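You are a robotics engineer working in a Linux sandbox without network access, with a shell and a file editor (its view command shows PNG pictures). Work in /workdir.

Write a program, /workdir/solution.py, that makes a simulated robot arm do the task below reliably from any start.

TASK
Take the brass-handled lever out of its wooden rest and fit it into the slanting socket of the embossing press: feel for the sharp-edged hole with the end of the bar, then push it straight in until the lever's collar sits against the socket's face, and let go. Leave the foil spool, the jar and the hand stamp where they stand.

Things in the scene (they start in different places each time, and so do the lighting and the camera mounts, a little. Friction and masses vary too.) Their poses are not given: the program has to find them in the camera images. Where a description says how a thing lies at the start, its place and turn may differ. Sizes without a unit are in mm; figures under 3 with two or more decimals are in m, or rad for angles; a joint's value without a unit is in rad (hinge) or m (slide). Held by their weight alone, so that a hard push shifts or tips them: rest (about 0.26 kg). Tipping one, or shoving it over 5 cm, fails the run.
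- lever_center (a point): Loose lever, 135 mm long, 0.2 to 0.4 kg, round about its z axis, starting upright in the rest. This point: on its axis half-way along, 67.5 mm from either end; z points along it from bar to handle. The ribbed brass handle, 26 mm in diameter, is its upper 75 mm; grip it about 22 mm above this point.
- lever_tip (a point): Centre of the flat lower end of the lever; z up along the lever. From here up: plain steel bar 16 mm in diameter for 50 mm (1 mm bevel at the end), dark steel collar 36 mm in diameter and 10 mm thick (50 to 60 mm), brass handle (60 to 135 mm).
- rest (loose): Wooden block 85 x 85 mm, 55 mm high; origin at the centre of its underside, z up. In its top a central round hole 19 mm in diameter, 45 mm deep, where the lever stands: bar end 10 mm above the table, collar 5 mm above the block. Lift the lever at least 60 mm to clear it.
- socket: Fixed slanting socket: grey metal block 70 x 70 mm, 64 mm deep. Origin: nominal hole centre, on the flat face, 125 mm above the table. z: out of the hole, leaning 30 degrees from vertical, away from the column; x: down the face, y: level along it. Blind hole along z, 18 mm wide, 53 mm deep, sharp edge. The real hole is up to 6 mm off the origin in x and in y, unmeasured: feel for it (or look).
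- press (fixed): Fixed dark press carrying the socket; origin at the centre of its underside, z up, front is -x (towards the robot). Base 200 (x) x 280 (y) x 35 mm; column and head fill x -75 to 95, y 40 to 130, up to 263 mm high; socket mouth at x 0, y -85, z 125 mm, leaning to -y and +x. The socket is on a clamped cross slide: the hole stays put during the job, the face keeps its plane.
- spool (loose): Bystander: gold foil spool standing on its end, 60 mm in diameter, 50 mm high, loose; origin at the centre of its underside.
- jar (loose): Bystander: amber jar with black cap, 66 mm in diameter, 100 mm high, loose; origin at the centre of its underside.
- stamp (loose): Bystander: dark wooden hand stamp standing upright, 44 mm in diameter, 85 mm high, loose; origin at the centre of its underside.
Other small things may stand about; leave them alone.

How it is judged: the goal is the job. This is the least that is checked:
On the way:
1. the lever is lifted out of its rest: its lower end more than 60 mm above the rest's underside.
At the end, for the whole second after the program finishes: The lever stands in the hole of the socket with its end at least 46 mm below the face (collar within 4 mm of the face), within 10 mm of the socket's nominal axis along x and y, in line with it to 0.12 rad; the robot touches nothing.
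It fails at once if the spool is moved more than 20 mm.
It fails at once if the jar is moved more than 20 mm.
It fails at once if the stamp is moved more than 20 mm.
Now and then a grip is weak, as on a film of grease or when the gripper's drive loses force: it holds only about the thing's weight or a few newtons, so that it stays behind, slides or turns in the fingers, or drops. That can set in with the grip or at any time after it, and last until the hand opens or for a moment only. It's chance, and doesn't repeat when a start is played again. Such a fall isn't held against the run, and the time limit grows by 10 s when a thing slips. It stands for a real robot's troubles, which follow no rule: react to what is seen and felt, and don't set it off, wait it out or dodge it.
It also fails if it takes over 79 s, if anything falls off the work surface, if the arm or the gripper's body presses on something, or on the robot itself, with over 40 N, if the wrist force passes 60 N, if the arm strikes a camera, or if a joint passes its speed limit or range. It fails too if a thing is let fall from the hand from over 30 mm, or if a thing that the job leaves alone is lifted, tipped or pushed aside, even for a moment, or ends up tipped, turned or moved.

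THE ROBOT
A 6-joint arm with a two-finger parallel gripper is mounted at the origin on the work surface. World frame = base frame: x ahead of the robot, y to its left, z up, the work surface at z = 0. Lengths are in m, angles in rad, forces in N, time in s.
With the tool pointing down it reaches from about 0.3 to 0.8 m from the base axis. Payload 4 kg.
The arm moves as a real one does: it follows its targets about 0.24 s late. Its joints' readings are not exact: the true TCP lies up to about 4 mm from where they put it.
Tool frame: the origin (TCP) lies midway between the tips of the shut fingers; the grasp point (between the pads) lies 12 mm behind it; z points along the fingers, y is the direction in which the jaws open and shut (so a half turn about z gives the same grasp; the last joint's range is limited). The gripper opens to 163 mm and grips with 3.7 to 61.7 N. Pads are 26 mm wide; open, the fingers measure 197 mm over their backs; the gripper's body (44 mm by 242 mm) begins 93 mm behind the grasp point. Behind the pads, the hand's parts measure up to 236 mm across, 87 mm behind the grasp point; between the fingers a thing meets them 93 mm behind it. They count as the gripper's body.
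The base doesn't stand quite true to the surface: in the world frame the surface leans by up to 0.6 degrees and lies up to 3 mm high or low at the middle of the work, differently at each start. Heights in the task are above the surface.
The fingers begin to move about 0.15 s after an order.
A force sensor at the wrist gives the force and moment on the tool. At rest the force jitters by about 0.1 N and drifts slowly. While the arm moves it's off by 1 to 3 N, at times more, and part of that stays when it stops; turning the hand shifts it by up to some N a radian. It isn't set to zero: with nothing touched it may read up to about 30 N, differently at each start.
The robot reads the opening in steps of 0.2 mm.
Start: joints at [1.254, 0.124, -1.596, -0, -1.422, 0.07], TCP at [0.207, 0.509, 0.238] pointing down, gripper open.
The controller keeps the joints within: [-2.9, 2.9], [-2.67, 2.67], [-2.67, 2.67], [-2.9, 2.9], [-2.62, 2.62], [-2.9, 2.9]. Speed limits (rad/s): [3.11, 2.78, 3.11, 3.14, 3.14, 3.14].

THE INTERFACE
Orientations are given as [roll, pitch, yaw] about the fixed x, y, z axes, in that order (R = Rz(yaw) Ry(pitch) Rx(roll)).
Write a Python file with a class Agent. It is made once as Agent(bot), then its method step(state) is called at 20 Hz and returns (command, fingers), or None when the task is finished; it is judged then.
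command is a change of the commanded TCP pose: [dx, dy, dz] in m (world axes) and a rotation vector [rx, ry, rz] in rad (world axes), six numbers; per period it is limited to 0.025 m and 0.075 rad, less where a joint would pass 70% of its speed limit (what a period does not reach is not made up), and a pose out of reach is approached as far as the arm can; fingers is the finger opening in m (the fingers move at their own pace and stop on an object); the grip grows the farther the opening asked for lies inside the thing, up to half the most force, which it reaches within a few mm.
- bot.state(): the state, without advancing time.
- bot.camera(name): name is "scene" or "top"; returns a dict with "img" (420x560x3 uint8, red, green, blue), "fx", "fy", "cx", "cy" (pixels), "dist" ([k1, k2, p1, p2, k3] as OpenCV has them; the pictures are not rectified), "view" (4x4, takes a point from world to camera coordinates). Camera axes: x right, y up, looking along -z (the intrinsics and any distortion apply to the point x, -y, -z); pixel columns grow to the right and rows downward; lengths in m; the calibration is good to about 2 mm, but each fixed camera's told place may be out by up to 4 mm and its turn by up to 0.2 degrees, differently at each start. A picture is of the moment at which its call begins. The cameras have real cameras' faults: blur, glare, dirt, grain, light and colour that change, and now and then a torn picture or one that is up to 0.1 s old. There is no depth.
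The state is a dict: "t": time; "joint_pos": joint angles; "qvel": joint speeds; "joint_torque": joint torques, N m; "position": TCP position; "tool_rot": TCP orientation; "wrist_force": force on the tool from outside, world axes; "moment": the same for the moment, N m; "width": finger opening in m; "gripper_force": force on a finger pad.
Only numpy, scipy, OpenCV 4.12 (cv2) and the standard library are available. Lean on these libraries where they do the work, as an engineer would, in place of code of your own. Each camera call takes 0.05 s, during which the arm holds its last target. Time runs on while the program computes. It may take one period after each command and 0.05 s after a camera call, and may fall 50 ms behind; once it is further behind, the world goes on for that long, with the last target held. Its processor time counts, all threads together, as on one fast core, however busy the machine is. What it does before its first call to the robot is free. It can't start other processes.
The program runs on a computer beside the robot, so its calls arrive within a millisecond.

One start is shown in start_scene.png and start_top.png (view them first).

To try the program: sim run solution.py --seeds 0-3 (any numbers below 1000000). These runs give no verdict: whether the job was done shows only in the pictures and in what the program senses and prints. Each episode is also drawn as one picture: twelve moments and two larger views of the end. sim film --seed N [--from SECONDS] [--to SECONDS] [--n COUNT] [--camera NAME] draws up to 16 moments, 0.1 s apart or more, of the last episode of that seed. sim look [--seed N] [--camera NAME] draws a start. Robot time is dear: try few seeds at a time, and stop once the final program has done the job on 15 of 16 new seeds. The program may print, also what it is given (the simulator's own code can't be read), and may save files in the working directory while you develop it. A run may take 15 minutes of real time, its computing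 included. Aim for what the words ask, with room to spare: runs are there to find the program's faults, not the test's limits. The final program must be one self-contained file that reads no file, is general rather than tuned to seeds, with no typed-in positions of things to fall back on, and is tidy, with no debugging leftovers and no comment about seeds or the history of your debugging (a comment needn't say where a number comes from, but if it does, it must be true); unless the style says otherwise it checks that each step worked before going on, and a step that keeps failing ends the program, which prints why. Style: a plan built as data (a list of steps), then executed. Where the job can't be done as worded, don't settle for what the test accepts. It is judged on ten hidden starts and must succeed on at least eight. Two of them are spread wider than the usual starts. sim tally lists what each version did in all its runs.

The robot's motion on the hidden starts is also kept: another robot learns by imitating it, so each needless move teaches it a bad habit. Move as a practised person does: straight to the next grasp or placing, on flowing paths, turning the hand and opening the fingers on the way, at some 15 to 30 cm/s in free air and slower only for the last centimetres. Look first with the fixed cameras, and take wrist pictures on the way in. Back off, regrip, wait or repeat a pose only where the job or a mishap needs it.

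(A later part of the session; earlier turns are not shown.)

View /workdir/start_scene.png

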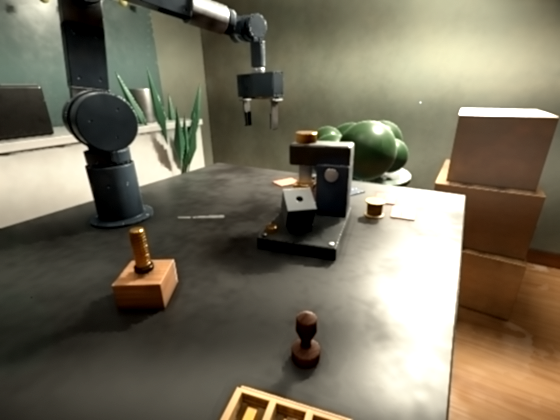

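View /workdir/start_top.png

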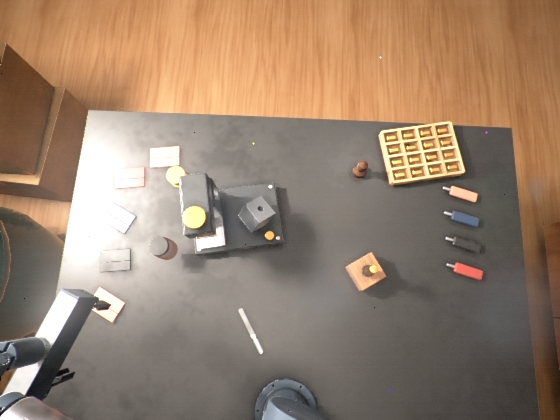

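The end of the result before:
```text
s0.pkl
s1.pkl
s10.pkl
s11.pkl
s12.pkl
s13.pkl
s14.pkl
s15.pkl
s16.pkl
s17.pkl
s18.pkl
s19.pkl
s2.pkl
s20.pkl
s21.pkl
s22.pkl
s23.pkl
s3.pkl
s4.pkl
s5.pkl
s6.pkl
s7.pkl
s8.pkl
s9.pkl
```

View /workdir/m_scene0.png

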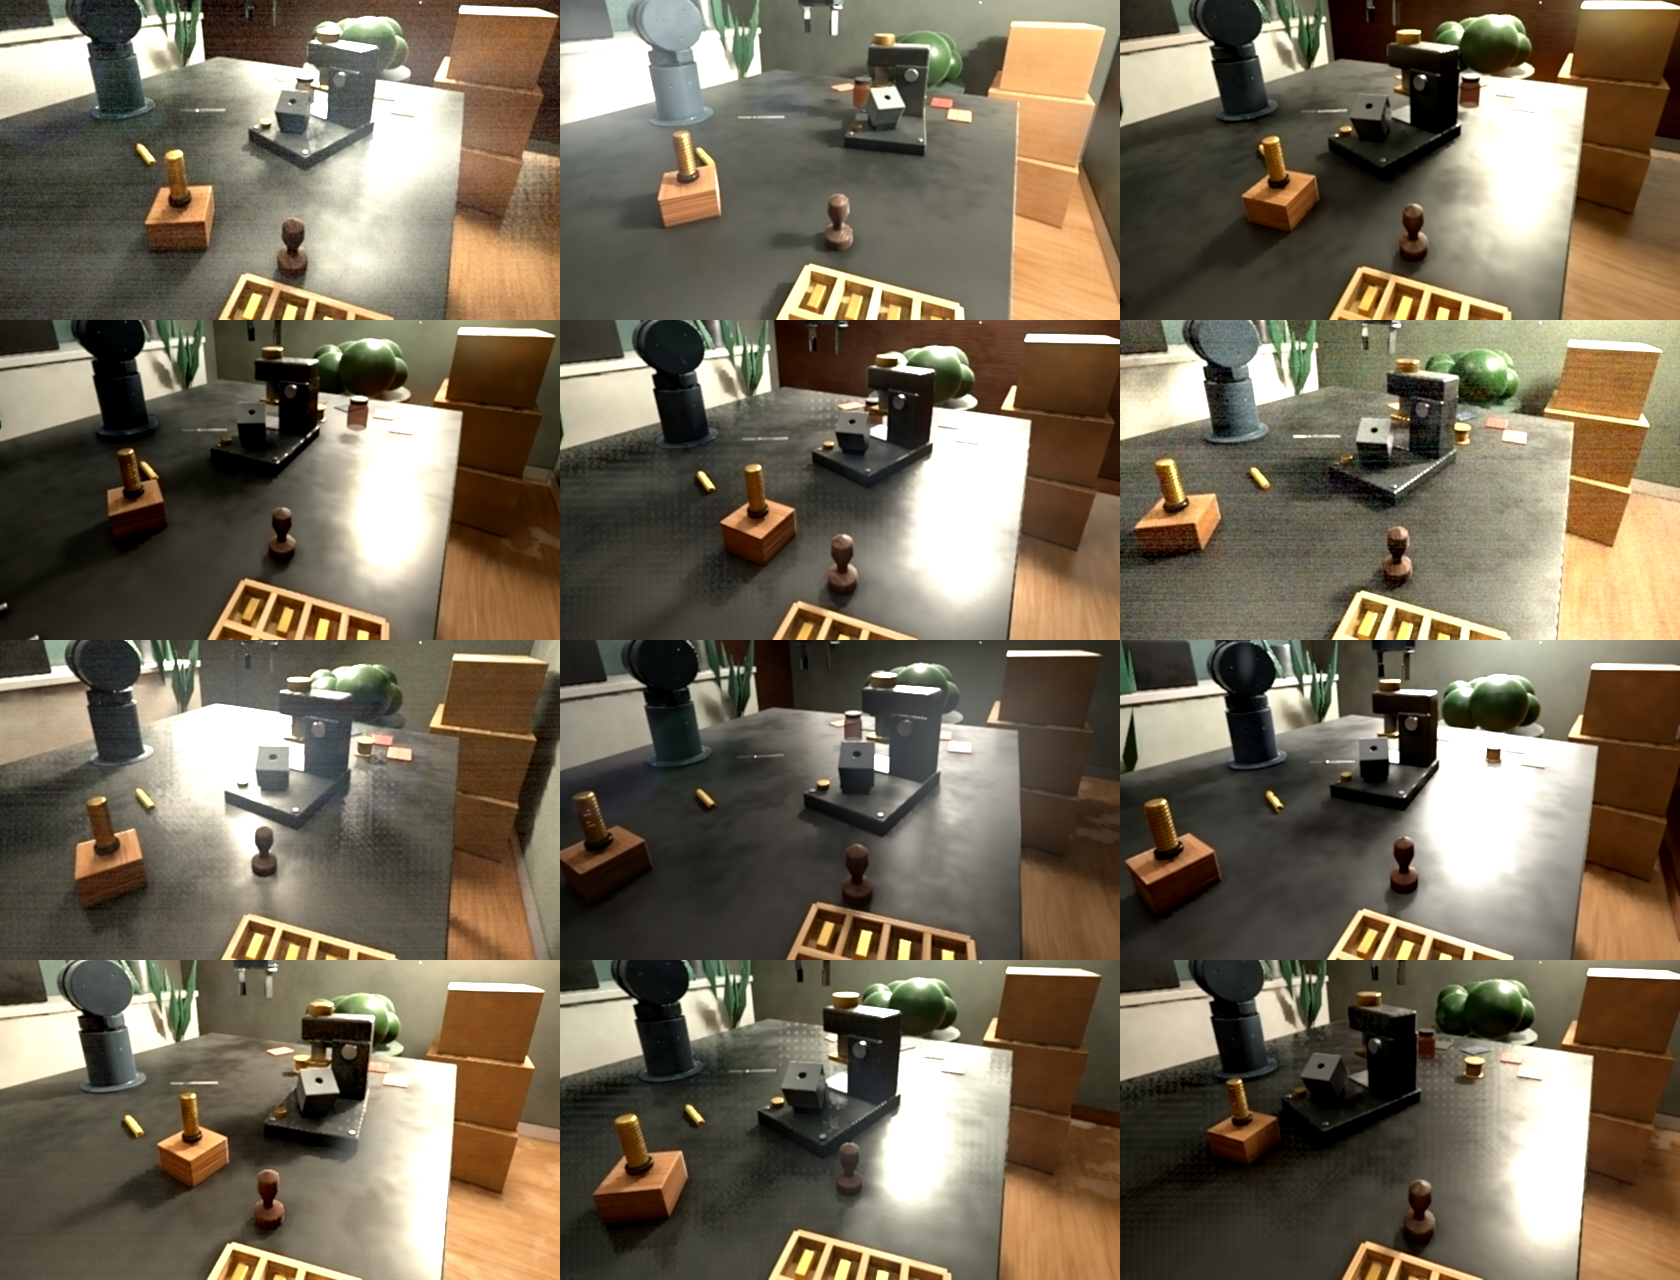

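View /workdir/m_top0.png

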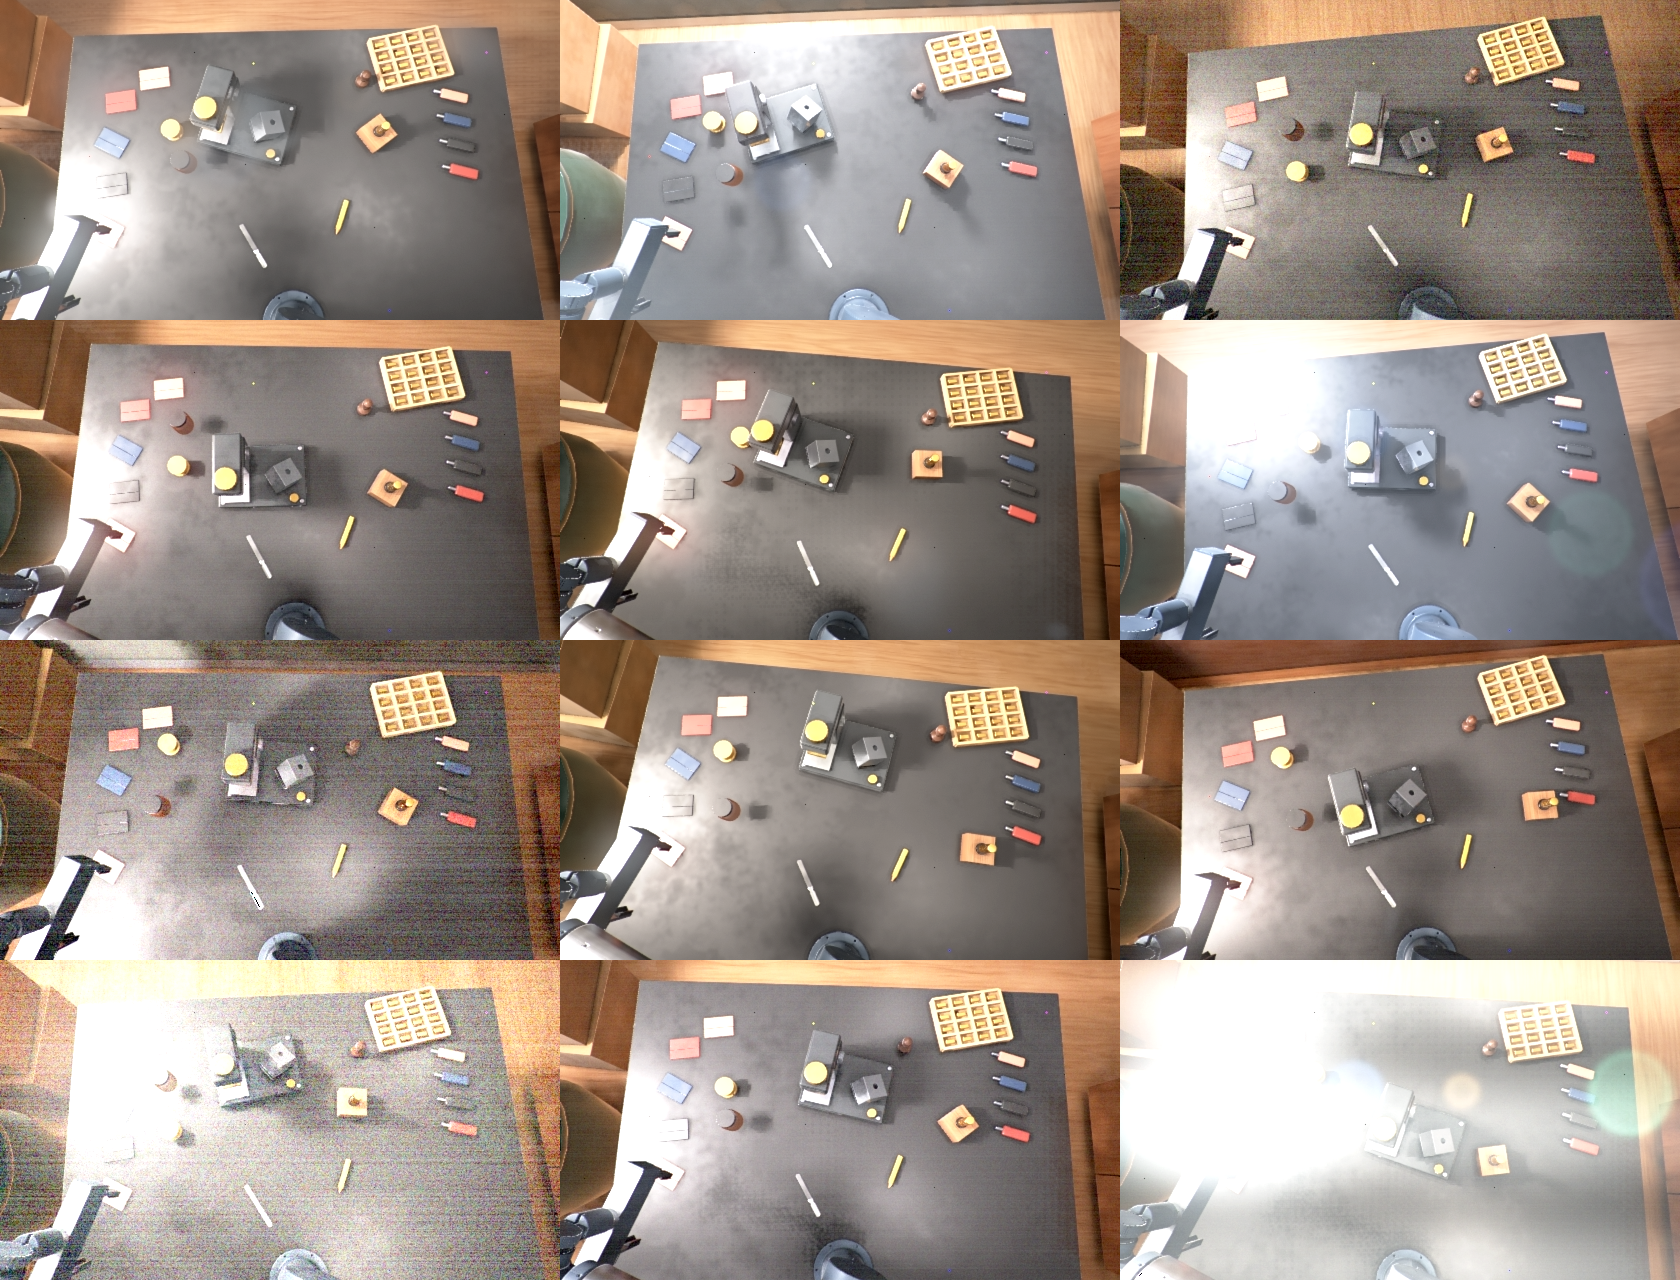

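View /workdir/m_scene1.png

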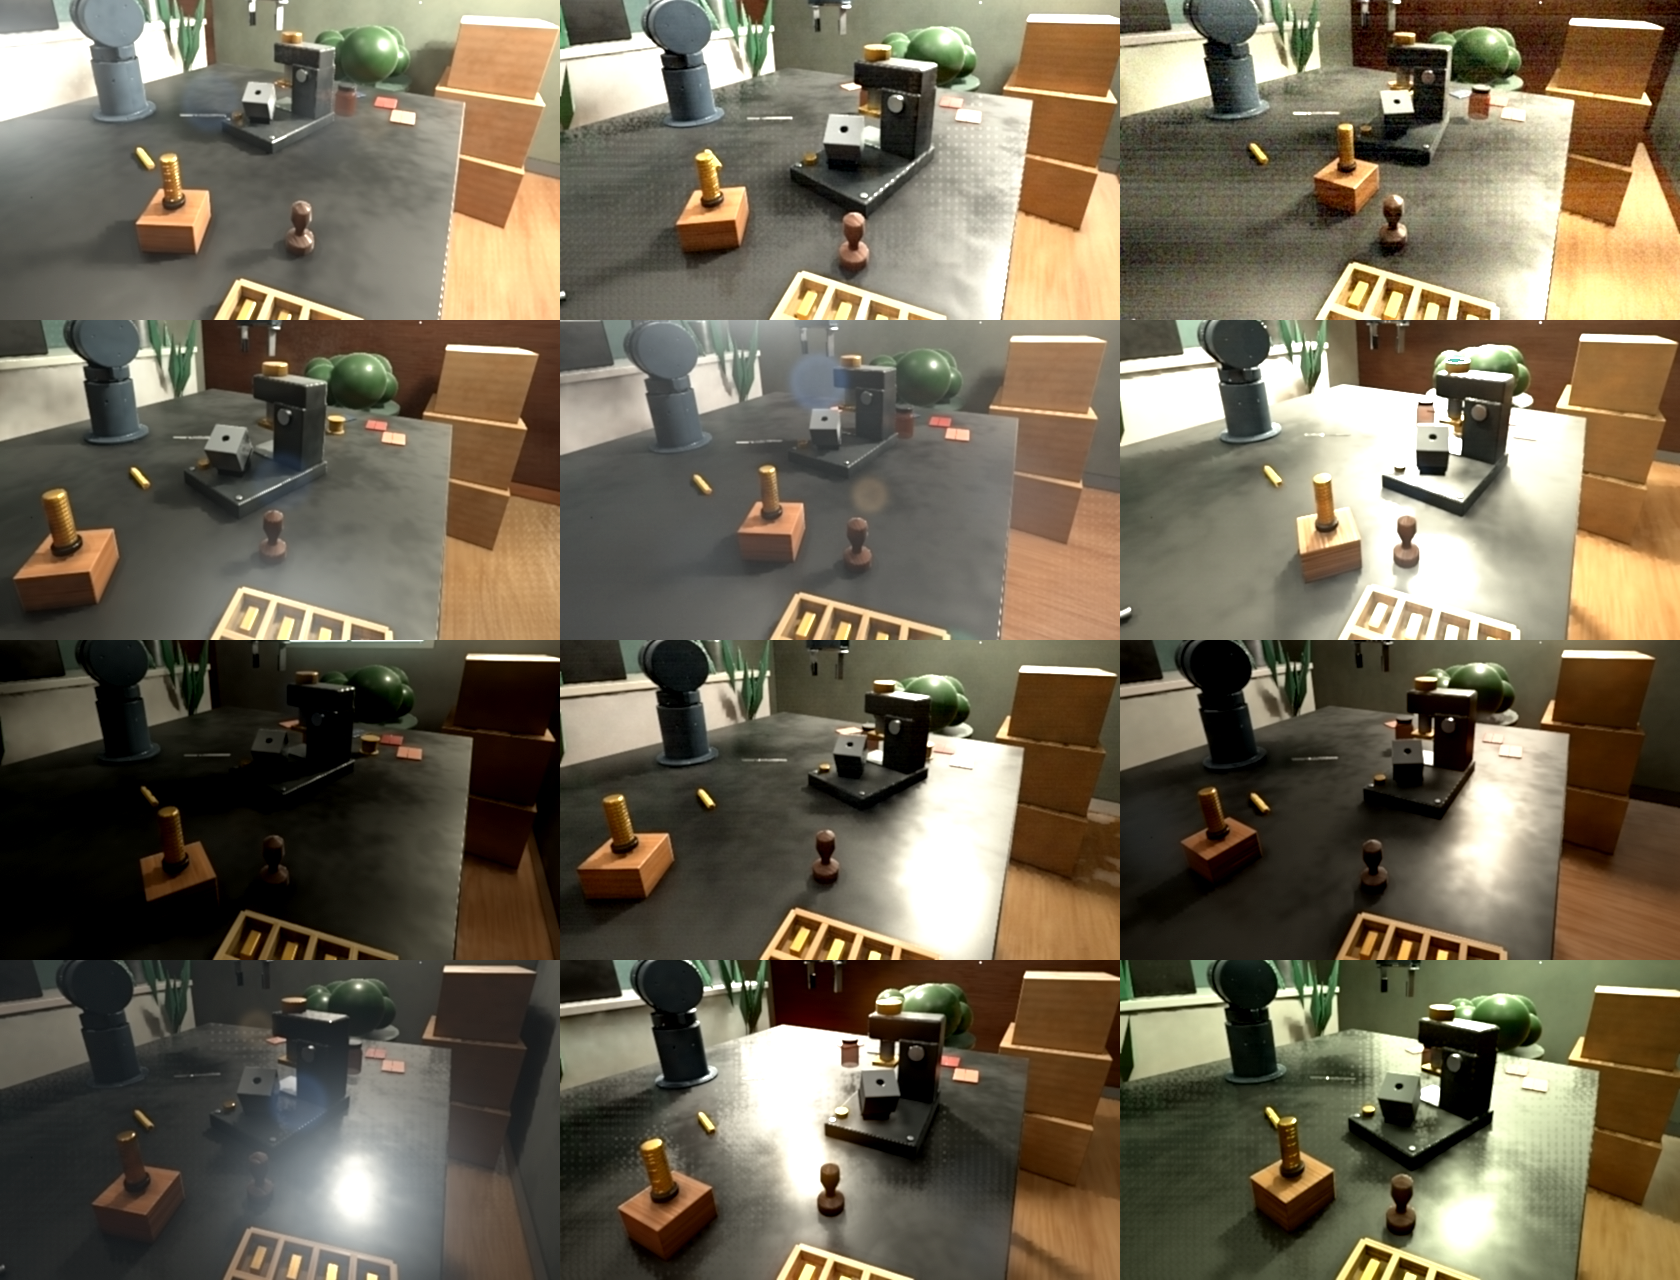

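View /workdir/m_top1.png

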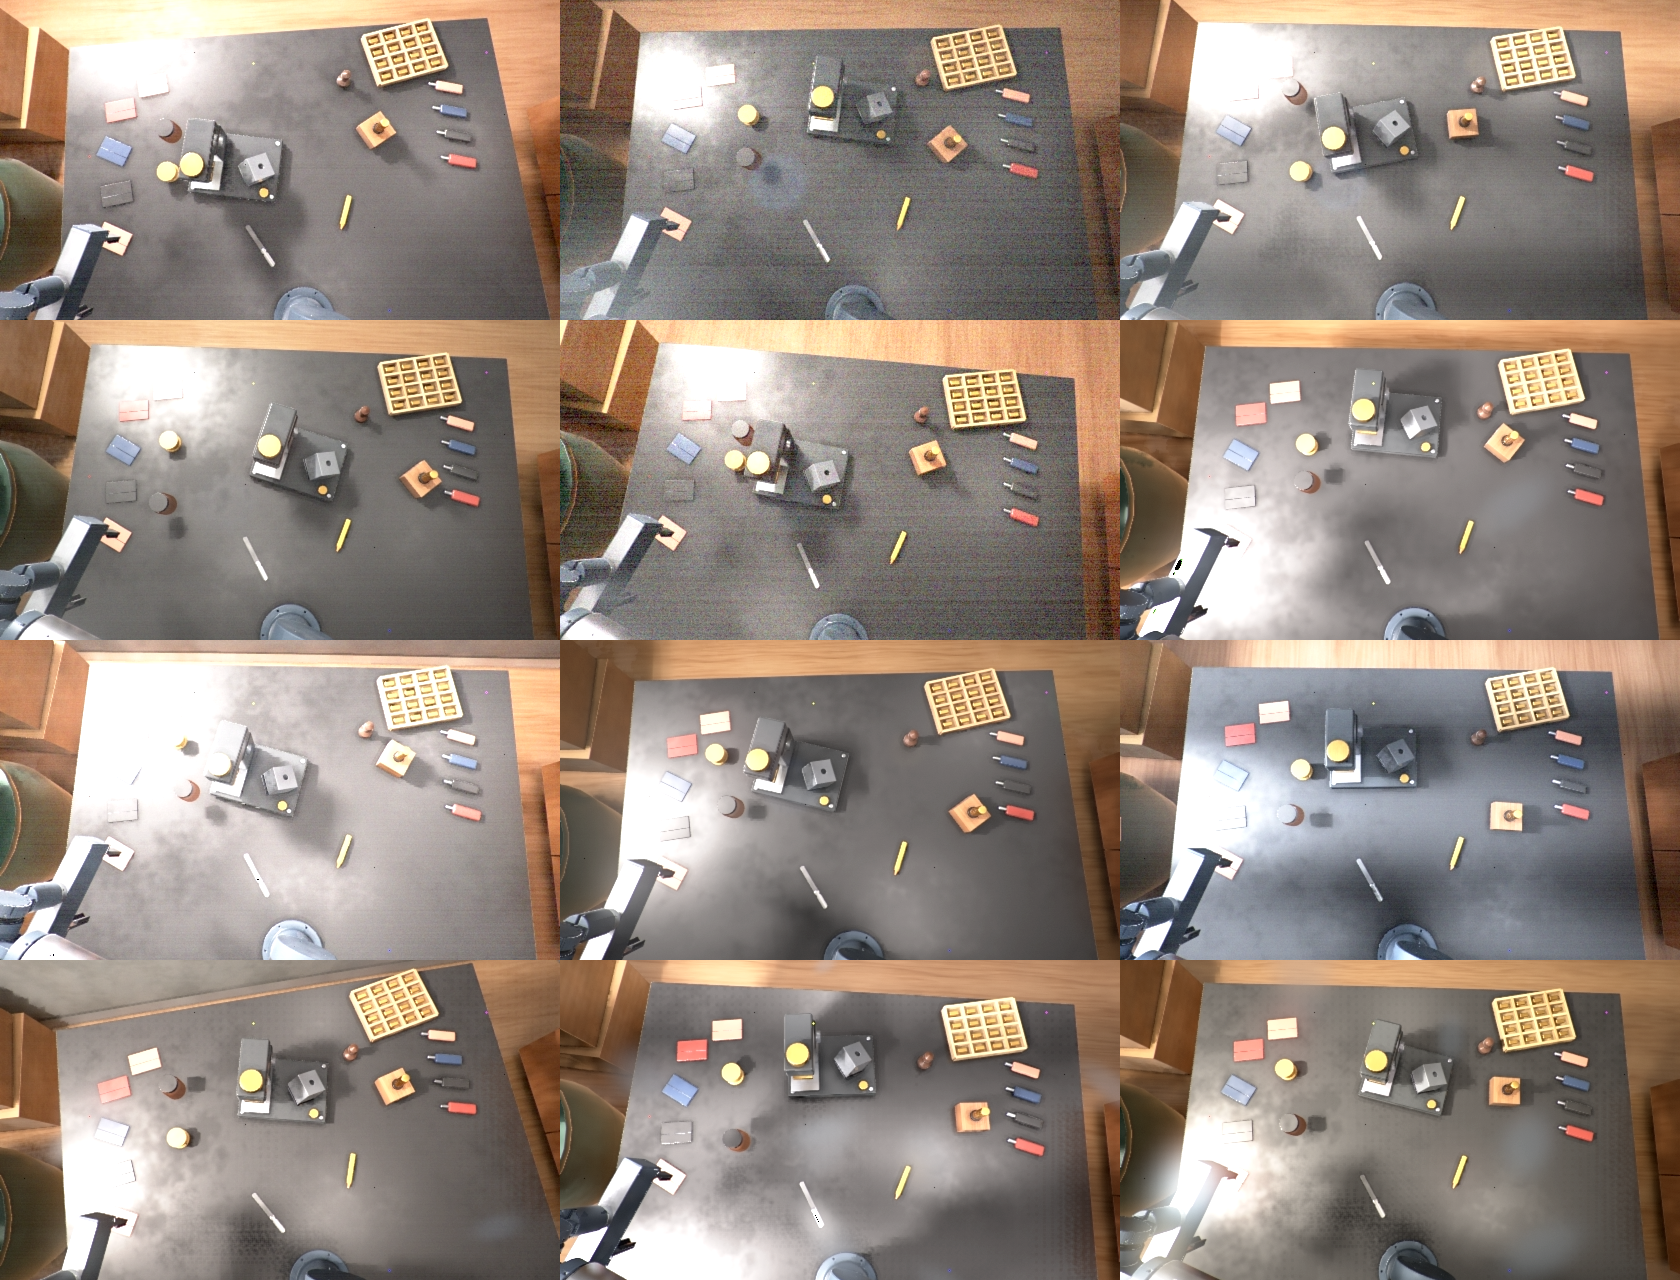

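```bash
cd /workdir; cat > u.py <<'E'
import pickle,cv2,numpy as np
def load(s): return pickle.load(open(f'd/s{s}.pkl','rb'))
def avg(l): return np.mean([c['img'] for c in l],0)
E
python3 - <<'E'
from u import *
def crop(s,n,x,y,w,h,z,g=.7):
    im=avg(load(s)[n])[y:y+h,x:x+w,::-1]
    im=255*(im/255)**g
    return cv2.resize(im,None,fx=z,fy=z,interpolation=cv2.INTER_CUBIC).clip(0,255).astype('u1')
cv2.imwrite('z.png',np.vstack([np.hstack([crop(15,'scene',170,130,170,170,5),crop(13,'scene',220,130,170,170,5)]),np.hstack([crop(22,'top',210,120,120,120,7.083,1)[:850,:850],crop(15,'top',240,150,120,120,7.083,1)[:850,:850]])]))
cv2.imwrite('z2.png',np.hstack([crop(15,'scene',5,255,140,140,6),crop(15,'top',385,205,70,70,12,1)]))
E
```

View /workdir/z.png

View /workdir/z2.png

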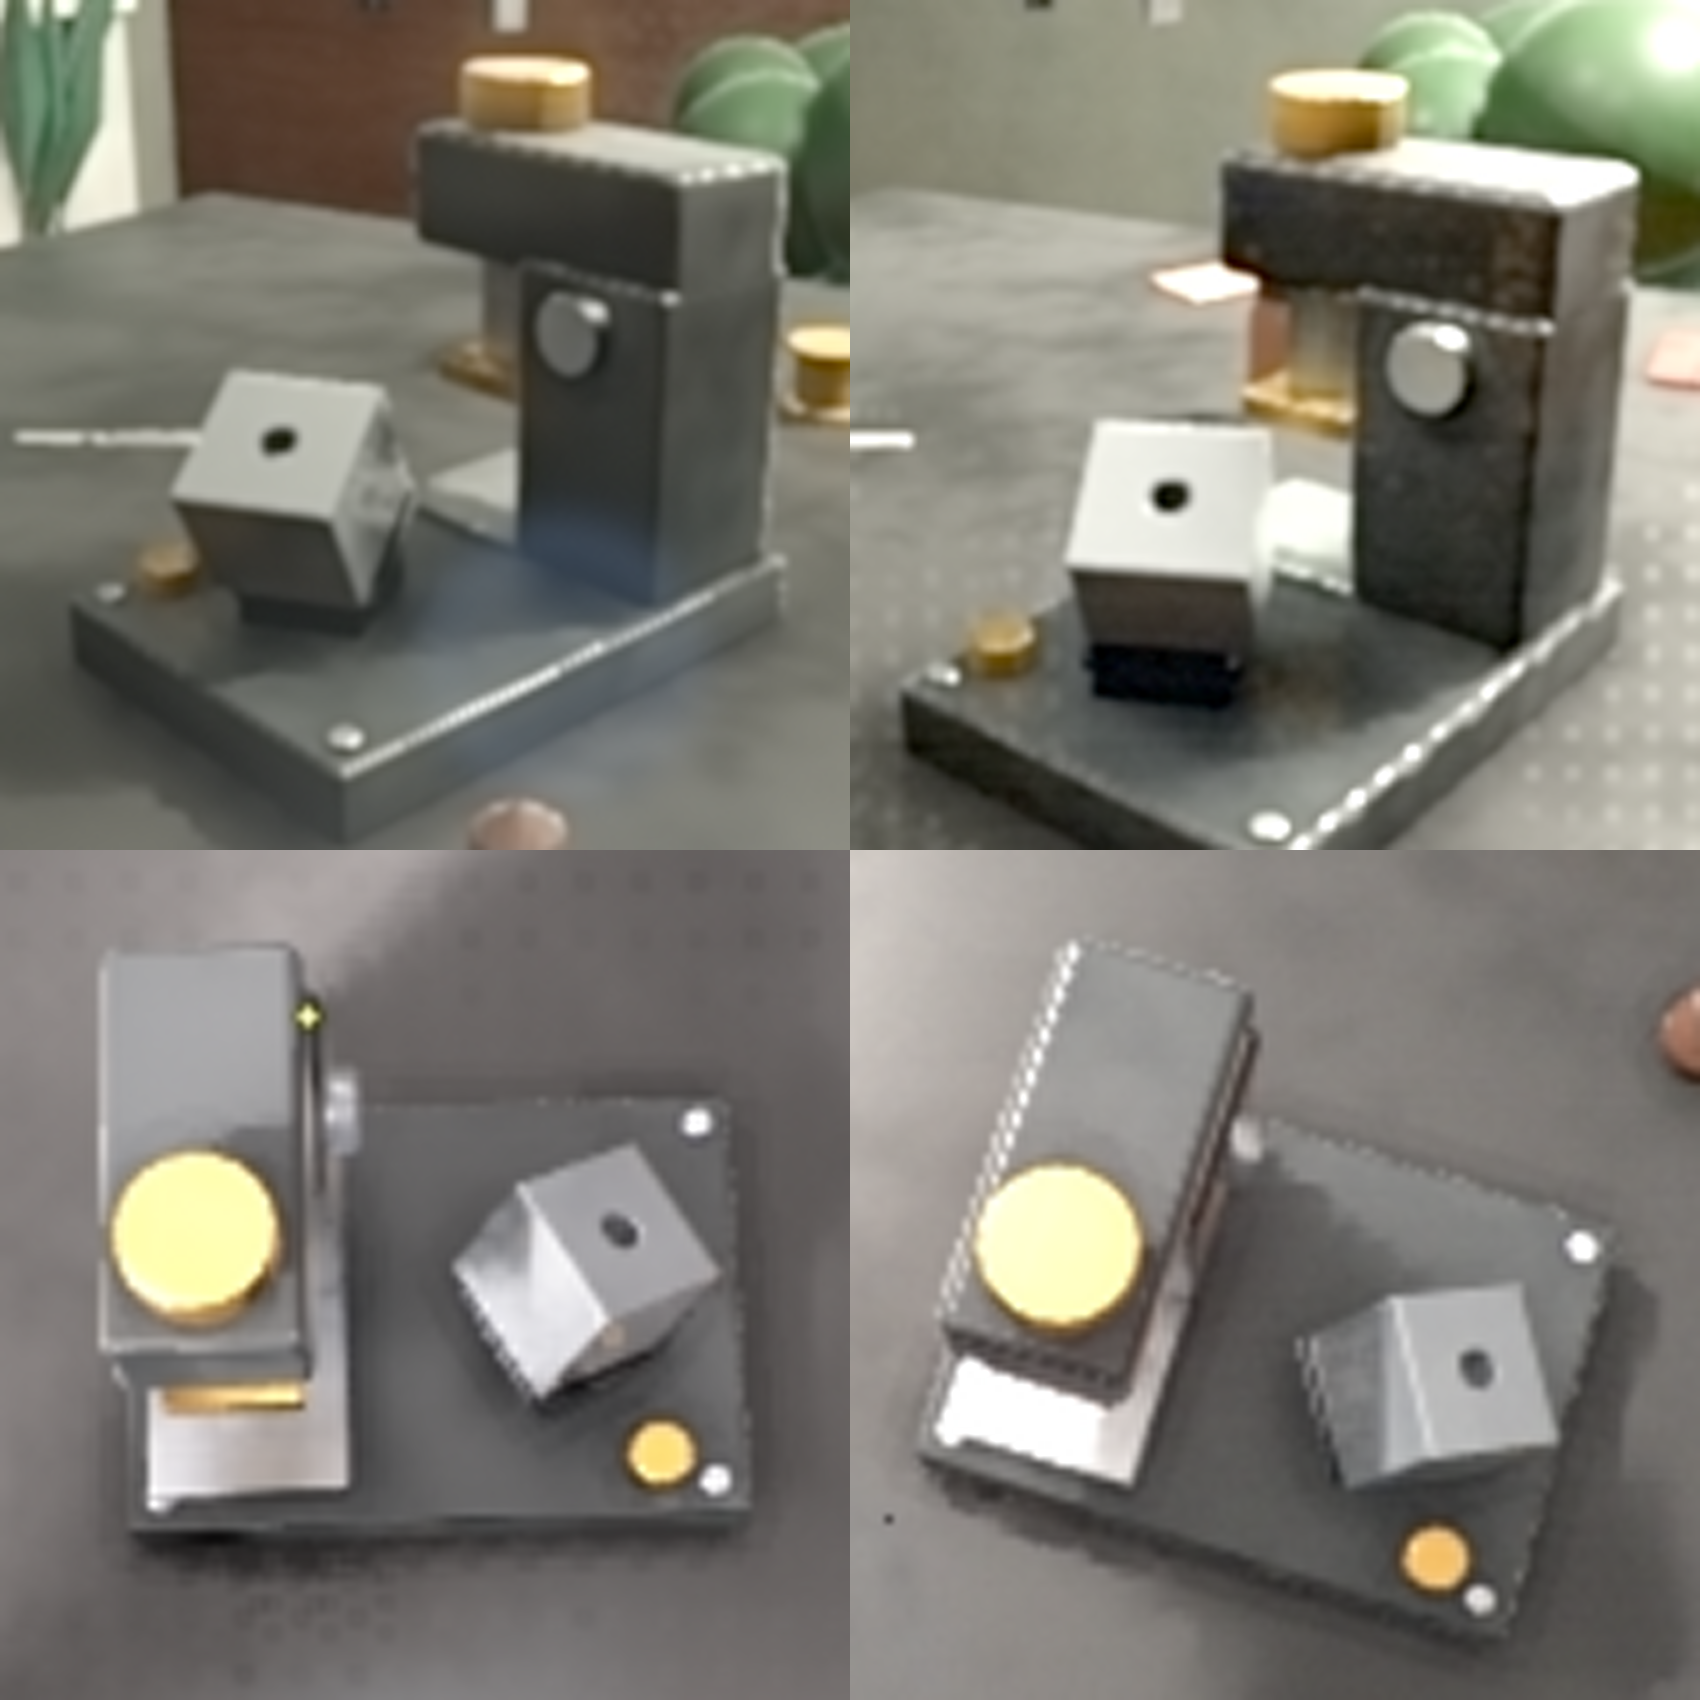

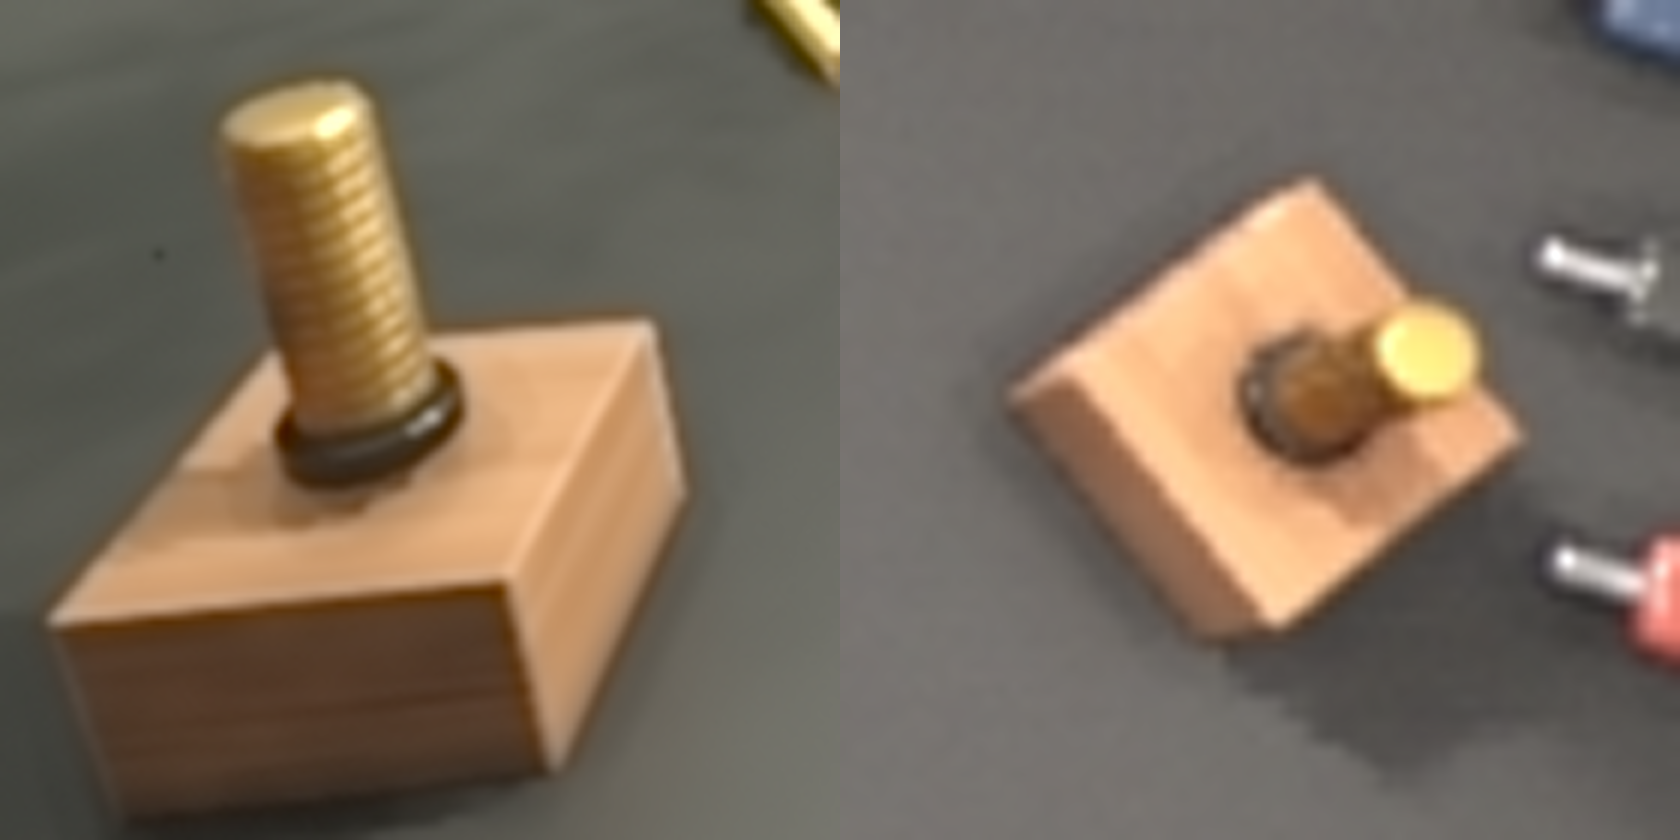

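```bash
cd /workdir; cat > vis.py <<'E'
import cv2
import numpy as np
from scipy import ndimage, optimize
from scipy.spatial.transform import Rotation

cv2.setNumThreads(1)
X, Y, Z = np.eye(3)

def unit(v):
    return v / np.maximum(np.linalg.norm(v, axis=-1, keepdims=True), 1e-9)

def turn(vector):
    return Rotation.from_rotvec(vector).as_matrix()

class View:
    def __init__(self, shots, around=None):
        shot = shots[0]
        K = np.array([[shot["fx"], 0, shot["cx"]], [0, shot["fy"], shot["cy"]], [0, 0, 1]])
        self.eye = np.linalg.inv(shot["view"])[:3, 3]
        world_to_camera = np.diag([1, -1, -1]) @ shot["view"][:3]
        stack = np.sort(np.float32([s["img"] for s in shots]), axis=0)
        img = stack[1:-1].mean(0) if len(shots) > 2 else stack.mean(0)
        self.P = K @ world_to_camera
        self.img = cv2.undistort(img, K, np.asarray(shot["dist"]))
        smooth = cv2.GaussianBlur(np.sqrt(self.img + 4), (0, 0), 0.7)
        gx, gy = (cv2.Scharr(smooth, -1, *d, scale=1 / 32) for d in ((1, 0), (0, 1)))
        xx, yy, xy = ((a * b).sum(2) for a, b in ((gx, gx), (gy, gy), (gx, gy)))
        power = xx + yy
        level = np.sqrt(cv2.GaussianBlur(power, (0, 0), 3)) + 2*np.sqrt(np.median(power))
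        self.edges = np.dstack([xx - yy, 2 * xy]) / ((np.sqrt(power)+1e-6) * (level+0.5*np.sqrt(power)))[..., None]
        self.edges=self.edges.astype(np.float32)
        self.soft = cv2.GaussianBlur(self.edges, (0, 0), 1.5)

    def project(self, points):
        h = points @ self.P[:, :3].T + self.P[:, 3]
        return h[..., :2] / h[..., 2:]

    def sample(self, image, points):
        return cv2.remap(image, np.float32(self.project(points)), None, cv2.INTER_LINEAR)

    def match(self, points, tangents, weights, soft=False):
        px = self.project(points)
        d = self.project(points + 0.002 * tangents) - px
        u, v = d[..., 0], d[..., 1]
        e = cv2.remap(self.soft if soft else self.edges, np.float32(px), None, cv2.INTER_LINEAR)
        along = (e[..., 0] * (v * v - u * u) - e[..., 1] * 2 * u * v) / (u * u + v * v + 1e-9)
        return (along * weights).sum(-1) / weights.sum(-1)

def box(low, high, step, rot=np.eye(3), shift=0):
    rows = []
    ends = np.array([low, high], float)
    for a in range(3):
        b, c = (a + 1) % 3, (a + 2) % 3
        n = max(2, round((high[a] - low[a]) / step))
        for i in (0, 1):
            for j in (0, 1):
                for s in (np.arange(n) + 0.5) / n:
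                    p = np.empty(3)
                    p[[a, b, c]] = low[a] + s * (high[a] - low[a]), ends[i, b], ends[j, c]
                    rows.append([rot @ p + shift, rot[:, a], rot[:, b] * (2 * i - 1), rot[:, c] * (2 * j - 1)])
    return np.array(rows)

def rim(centre, radius, n, rot=np.eye(3)):
    a = np.arange(n) * 2 * np.pi / n
    out = np.stack([np.cos(a), np.sin(a), 0 * a], 1) @ rot.T
    up = np.tile(rot[:, 2], (n, 1))
    return np.stack([centre + radius * out, np.cross(up, out), up, up], 1)

def placed(view, model, poses):
    poses=np.atleast_2d(poses)
    R = turn(poses[:, 3:4] * Z)
    Rt=R.transpose(0,2,1)
    eye = np.einsum("nji,nj->ni", R, view.eye - poses[:, :3])
    seen = np.logical_or(*(eye @ model[:, k].T > (model[:, 0] * model[:, k]).sum(1)+0.03 for k in (2, 3)))
    return model[:, 0] @ Rt + poses[:, None, :3], model[:, 1] @ Rt, seen

TILT=turn(np.radians(30)*Y)
SOCKET=np.vstack([box([-.035,-.035,-.064],[.035,.035,0],.008,TILT),rim(np.zeros(3),.0085,16,TILT)])

def lever(view, tips, axes, low=0.0):
    tips,axes=np.broadcast_arrays(np.atleast_2d(tips),np.atleast_2d(axes))
    side = unit(np.cross(axes, view.eye - tips))
    front = np.cross(side, axes)
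    frame = np.stack([front, side, axes], 1)
    m=LEVER[LEVER[:,0,2]>=low]
    return m[:,0] @ frame + tips[:, None], m[:,1] @ frame, np.ones(len(m))

def lever_model():
    rows=[]
    for r,z0,z1,n in((.008,.003,.04,8),(.018,.052,.058,2),(.013,.07,.13,10)):
        rows+=[[[0,s*r,z],Z] for z in np.linspace(z0,z1,n) for s in(-1,1)]
    for r,z,a in((.0075,0,np.linspace(-1.2,1.2,7)),(.018,.05,np.linspace(-1.3,1.3,9)),(.013,.135,np.linspace(0,6.28,12,endpoint=False))):
        rows+=[[[r*np.cos(b),r*np.sin(b),z],[-np.sin(b),np.cos(b),0]] for b in a]
    return np.array(rows)
LEVER=lever_model()
REST=box([-.0425,-.0425,0],[.0425,.0425,.055],.012)

def grid(z,step):
    x,y=np.meshgrid(np.arange(.2,.85,step),np.arange(-.55,.55,step),indexing='ij')
    return np.dstack([x,y,np.full_like(x,z)])
def peaks(score,pts,n,size):
    i=np.flatnonzero(score==ndimage.maximum_filter(score,size))
    return pts.reshape(-1,3)[i[np.argsort(-score.flat[i])[:n]]]
def best(f,centre,span,pop=10,it=40):
    centre=np.asarray(centre,float);span=np.asarray(span,float)
    r=optimize.differential_evolution(lambda x:-f(x.T),np.c_[centre-span,centre+span],x0=centre,popsize=pop,maxiter=it,tol=1e-3,vectorized=True,updating='deferred',polish=False,seed=0)
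    return r.x,-r.fun
def find_socket(views):
    pts=grid(.125,.003)
    tot=0
    for v in views:
        g=np.log(v.sample(v.img,pts).mean(2)+8)
        dog=cv2.GaussianBlur(g,(0,0),5)-cv2.GaussianBlur(g,(0,0),1.5)
        ring=np.zeros((13,13),np.uint8);cv2.circle(ring,(6,6),6,1)
        s=cv2.GaussianBlur(g,(0,0),1.2)
        dog=np.maximum(cv2.erode(s,ring)-s,0)
        tot=tot+cv2.GaussianBlur(cv2.dilate(np.sqrt(dog),np.ones((3,3))),(0,0),1)
    c=peaks(tot,pts,12,7)
    yaws=np.radians(np.arange(-180,180,8))
    poses=np.array([[*p,a] for p in c for a in yaws])
    sc=sum(v.match(*placed(v,SOCKET,poses),soft=True) for v in views)
    p=poses[sc.argmax()]
    s2=np.sort(sc.reshape(len(c),-1).max(1))[::-1]
    return p,sc.argmax()//len(yaws),s2[:2]
def find_rest(views):
    pts=grid(.01,.006)
    sc=sum(v.match(*lever(v,pts.reshape(-1,3),Z,.045),soft=True) for v in views).reshape(pts.shape[:2])
    c=peaks(sc,pts,12,5)
    yaws=np.radians(np.arange(0,90,7.5))
    poses=np.array([[*p[:2],0,a] for p in c for a in yaws])
    sc=sum(v.match(*placed(v,REST,poses),soft=True)+v.match(*lever(v,poses[:,:3]+.01*Z,Z,.045),soft=True) for v in views)
    s2=np.sort(sc.reshape(len(c),-1).max(1))[::-1]
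    return poses[sc.argmax()],sc.argmax()//len(yaws),s2[:2]
E
cat > t1.py <<'E'
from u import *; from vis import *; import time
np.set_printoptions(precision=3,suppress=True,linewidth=200)
tiles=[];res={}
def tile(v,c,sets,h=30,z=4):
    u=v.project(c).round().astype(int)-h
    im=cv2.getRectSubPix(v.img.astype('u1'),(2*h,2*h),(u[0]+h-.5,u[1]+h-.5))[...,::-1].astype('f4')
    im=(255*((im-im.min())/np.ptp(im))**.7).astype('u1');im=cv2.resize(im,None,fx=z,fy=z,interpolation=cv2.INTER_CUBIC)
    for p,t,w in sets:
        for q in v.project(p[0][np.broadcast_to(w,p.shape[:2])[0]>0]): cv2.circle(im,tuple(((q-u+.5)*z).astype(int)),1,(0,0,255),-1)
    return im
if __name__=='__main__':
  for s in range(24):
    d=load(s);t=time.time();V=[View(d[n]) for n in('scene','top')];t1=time.time()
    p,i,sc=find_socket(V);t2=time.time();r,j,sr=find_rest(V);t3=time.time()
    P=[];Rr=[];row=[]
    for v in V:
        q,f=best(lambda x:v.match(*placed(v,SOCKET,x)),p,[.012,.012,1e-5,.2]);P.append(q)
        row.append(tile(v,q[:3],[placed(v,SOCKET,q)],25))
    for v in V:
        q,g=best(lambda x:v.match(*placed(v,REST,x))+v.match(*lever(v,x[:,:3]+.01*Z,Z,.045)),r,[.015,.015,1e-5,.2]);Rr.append(q)
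        row.append(tile(v,q[:3]+.06*Z,[placed(v,REST,q),lever(v,q[:3]+.01*Z,Z,.045)],50,2))
    tiles.append(np.hstack(row));res[s]=(P,Rr)
    print(s,P[1],(P[0]-P[1])*[1e3,1e3,0,57],i,sc,'|',Rr[1],(Rr[0]-Rr[1])*[1e3,1e3,0,57],j,sr,np.diff([t,t1,t2,t3,time.time()]))
  pickle.dump(res,open('res.pkl','wb'))
  for h in range(2): cv2.imwrite(f'f{h}.png',np.vstack([np.hstack(tiles[12*h+2*i:12*h+2*i+2]) for i in range(6)]))
E
OMP_NUM_THREADS=1 python3 t1.py
```

View /workdir/f0.png

```text
0 [ 0.593  0.051  0.125 -1.324] [-12.235  12.262  -0.      3.069] 2 [0.476 0.186] | [ 0.57  -0.28  -0.     0.613] [-9.794  2.031 -0.    -0.965] 0 [1.043 0.418] [0.141 0.022 0.224 0.064]
1 [ 0.642  0.141  0.125 -0.787] [  4.015 -10.287  -0.     -1.771] 0 [0.511 0.206] | [ 0.445 -0.283 -0.     0.946] [ 4.189 -7.383 -0.    -3.376] 0 [1.16 0.54] [0.113 0.023 0.166 0.07 ]
2 [ 0.534 -0.034  0.125 -1.29 ] [-4.788 -3.492  0.     0.611] 0 [0.537 0.235] | [ 0.511 -0.27  -0.     0.218] [ 1.237 -3.478  0.     0.363] 0 [1.342 0.435] [0.107 0.02  0.16  0.067]
3 [ 0.483  0.032  0.125 -0.995] [ 2.299 -4.677 -0.    -1.773] 0 [0.525 0.263] | [ 0.45  -0.287  0.     1.052] [ 6.995 -3.167 -0.    -2.301] 0 [1.277 0.589] [0.11  0.02  0.151 0.066]
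4 [ 0.564  0.087  0.125 -1.287] [-6.51  11.767  0.    -1.217] 0 [0.394 0.198] | [ 0.567 -0.241 -0.     0.061] [-3.311  9.465  0.    -0.293] 0 [1.224 0.404] [0.108 0.02  0.152 0.061]
5 [ 0.542 -0.023  0.125 -1.182] [-0.912  0.079 -0.    -1.202] 0 [0.654 0.301] | [ 0.368 -0.352 -0.     0.722] [10.043 -6.18  -0.    -1.863] 0 [1.147 0.545] [0.113 0.021 0.171 0.069]
6 [ 0.586 -0.033  0.125 -1.123] [ 1.082  2.538 -0.     2.049] 0 [0.607 0.194] | [ 0.478 -0.349 -0.     1.028] [-2.7    5.104  0.     0.006] 0 [1.368 0.432] [0.12  0.022 0.208 0.063]
7 [ 0.644 -0.044  0.125 -1.198] [-3.252  7.774 -0.    -0.732] 0 [0.653 0.22 ] | [ 0.38  -0.395 -0.     1.525] [ 3.248 -0.627  0.    -2.558] 0 [1.324 0.432] [0.114 0.02  0.155 0.072]
8 [ 0.496 -0.002  0.125 -0.865] [ 13.739 -11.504  -0.     -2.297] 0 [0.429 0.202] | [ 0.427 -0.412 -0.    -0.025] [ 7.441  0.78   0.    -0.737] 0 [1.277 0.513] [0.115 0.02  0.151 0.067]
9 [ 0.69   0.03   0.125 -0.897] [-6.507 -2.318  0.    -0.033] 0 [0.508 0.192] | [ 0.544 -0.196  0.     1.513] [-7.519  0.218 -0.    -1.612] 0 [1.093 0.397] [0.113 0.019 0.147 0.066]
10 [ 0.564 -0.08   0.125 -1.243] [-0.792  4.978 -0.    -0.616] 0 [0.594 0.181] | [ 0.467 -0.359  0.     0.623] [-0.461  2.389  0.     0.427] 0 [1.39  0.486] [0.116 0.021 0.17  0.062]
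11 [ 0.418 -0.083  0.125 -1.329] [ 3.11  -3.678 -0.     2.564] 0 [0.606 0.22 ] | [ 0.376 -0.25   0.     0.172] [ 4.236 -4.254 -0.     0.638] 0 [1.164 0.522] [0.116 0.02  0.139 0.068]
12 [ 0.46   0.098  0.125 -1.229] [ 3.771 -7.709  0.    -2.896] 0 [0.622 0.233] | [ 0.56  -0.28  -0.     0.482] [ 0.517 -1.009 -0.    -0.092] 0 [1.403 0.533] [0.114 0.019 0.214 0.066]
13 [ 0.642 -0.08   0.125 -1.191] [-9.322  3.317 -0.     3.405] 0 [0.468 0.227] | [ 0.53  -0.305 -0.     0.675] [-5.9   -1.011  0.    -0.202] 0 [1.155 0.542] [0.116 0.02  0.137 0.073]
14 [ 0.568  0.049  0.125 -0.821] [-0.682 -1.766  0.     0.318] 0 [0.591 0.199] | [ 0.591 -0.17  -0.     0.119] [-1.906  0.668 -0.    -1.285] 0 [1.182 0.482] [0.116 0.021 0.159 0.083]
15 [ 0.517 -0.091  0.125 -1.31 ] [  6.88  -12.443  -0.     -1.538] 0 [0.549 0.261] | [ 0.492 -0.399  0.     0.64 ] [  9.154 -10.572  -0.      1.316] 1 [1.067 0.626] [0.11  0.021 0.145 0.061]
16 [ 0.504  0.082  0.125 -1.124] [ 3.619  3.677 -0.    -2.897] 0 [0.609 0.253] | [ 0.6   -0.237  0.     0.422] [ 2.23   7.089 -0.    -0.57 ] 0 [1.187 0.466] [0.107 0.021 0.139 0.065]
17 [ 0.658 -0.012  0.125 -1.114] [0.764 2.444 0.    0.492] 0 [0.663 0.247] | [ 0.605 -0.277 -0.     0.885] [ 6.463 -8.48   0.     0.328] 0 [1.132 0.523] [0.109 0.019 0.156 0.062]
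18 [ 0.523  0.034  0.125 -1.299] [ 5.831 -5.288  0.     0.278] 0 [0.448 0.296] | [ 0.608 -0.325  0.     1.079] [ 3.157 -1.896 -0.    -1.346] 0 [1.018 0.458] [0.111 0.02  0.195 0.069]
19 [ 0.573  0.08   0.125 -1.313] [-8.023  4.065  0.     1.426] 0 [0.538 0.213] | [ 0.444 -0.38   0.     0.57 ] [-2.44  -5.071 -0.     0.612] 0 [1.308 0.522] [0.108 0.018 0.144 0.063]
20 [ 0.613  0.022  0.125 -1.026] [-2.625  4.44  -0.    -1.113] 0 [0.613 0.202] | [ 0.423 -0.324  0.     1.499] [-2.65   4.793 -0.    -1.055] 0 [1.358 0.499] [0.101 0.018 0.131 0.071]
21 [ 0.589 -0.071  0.125 -1.29 ] [-11.682   4.764  -0.     -0.897] 0 [0.475 0.252] | [ 0.549 -0.346 -0.     0.248] [-12.858   0.559   0.      0.66 ] 0 [1.022 0.444] [0.122 0.021 0.232 0.065]
22 [ 0.678  0.004  0.125 -0.953] [ 1.26  -2.67   0.     1.413] 0 [0.67  0.221] | [ 0.52  -0.372 -0.     0.113] [ 0.087  3.617 -0.    -3.194] 0 [1.265 0.472] [0.115 0.022 0.187 0.073]
23 [ 0.601 -0.068  0.125 -1.273] [-4.802  7.971  0.     0.681] 0 [0.603 0.176] | [ 0.57  -0.311  0.    -0.021] [-6.905  9.941 -0.    -3.461] 0 [1.196 0.464] [0.117 0.023 0.146 0.071]
```

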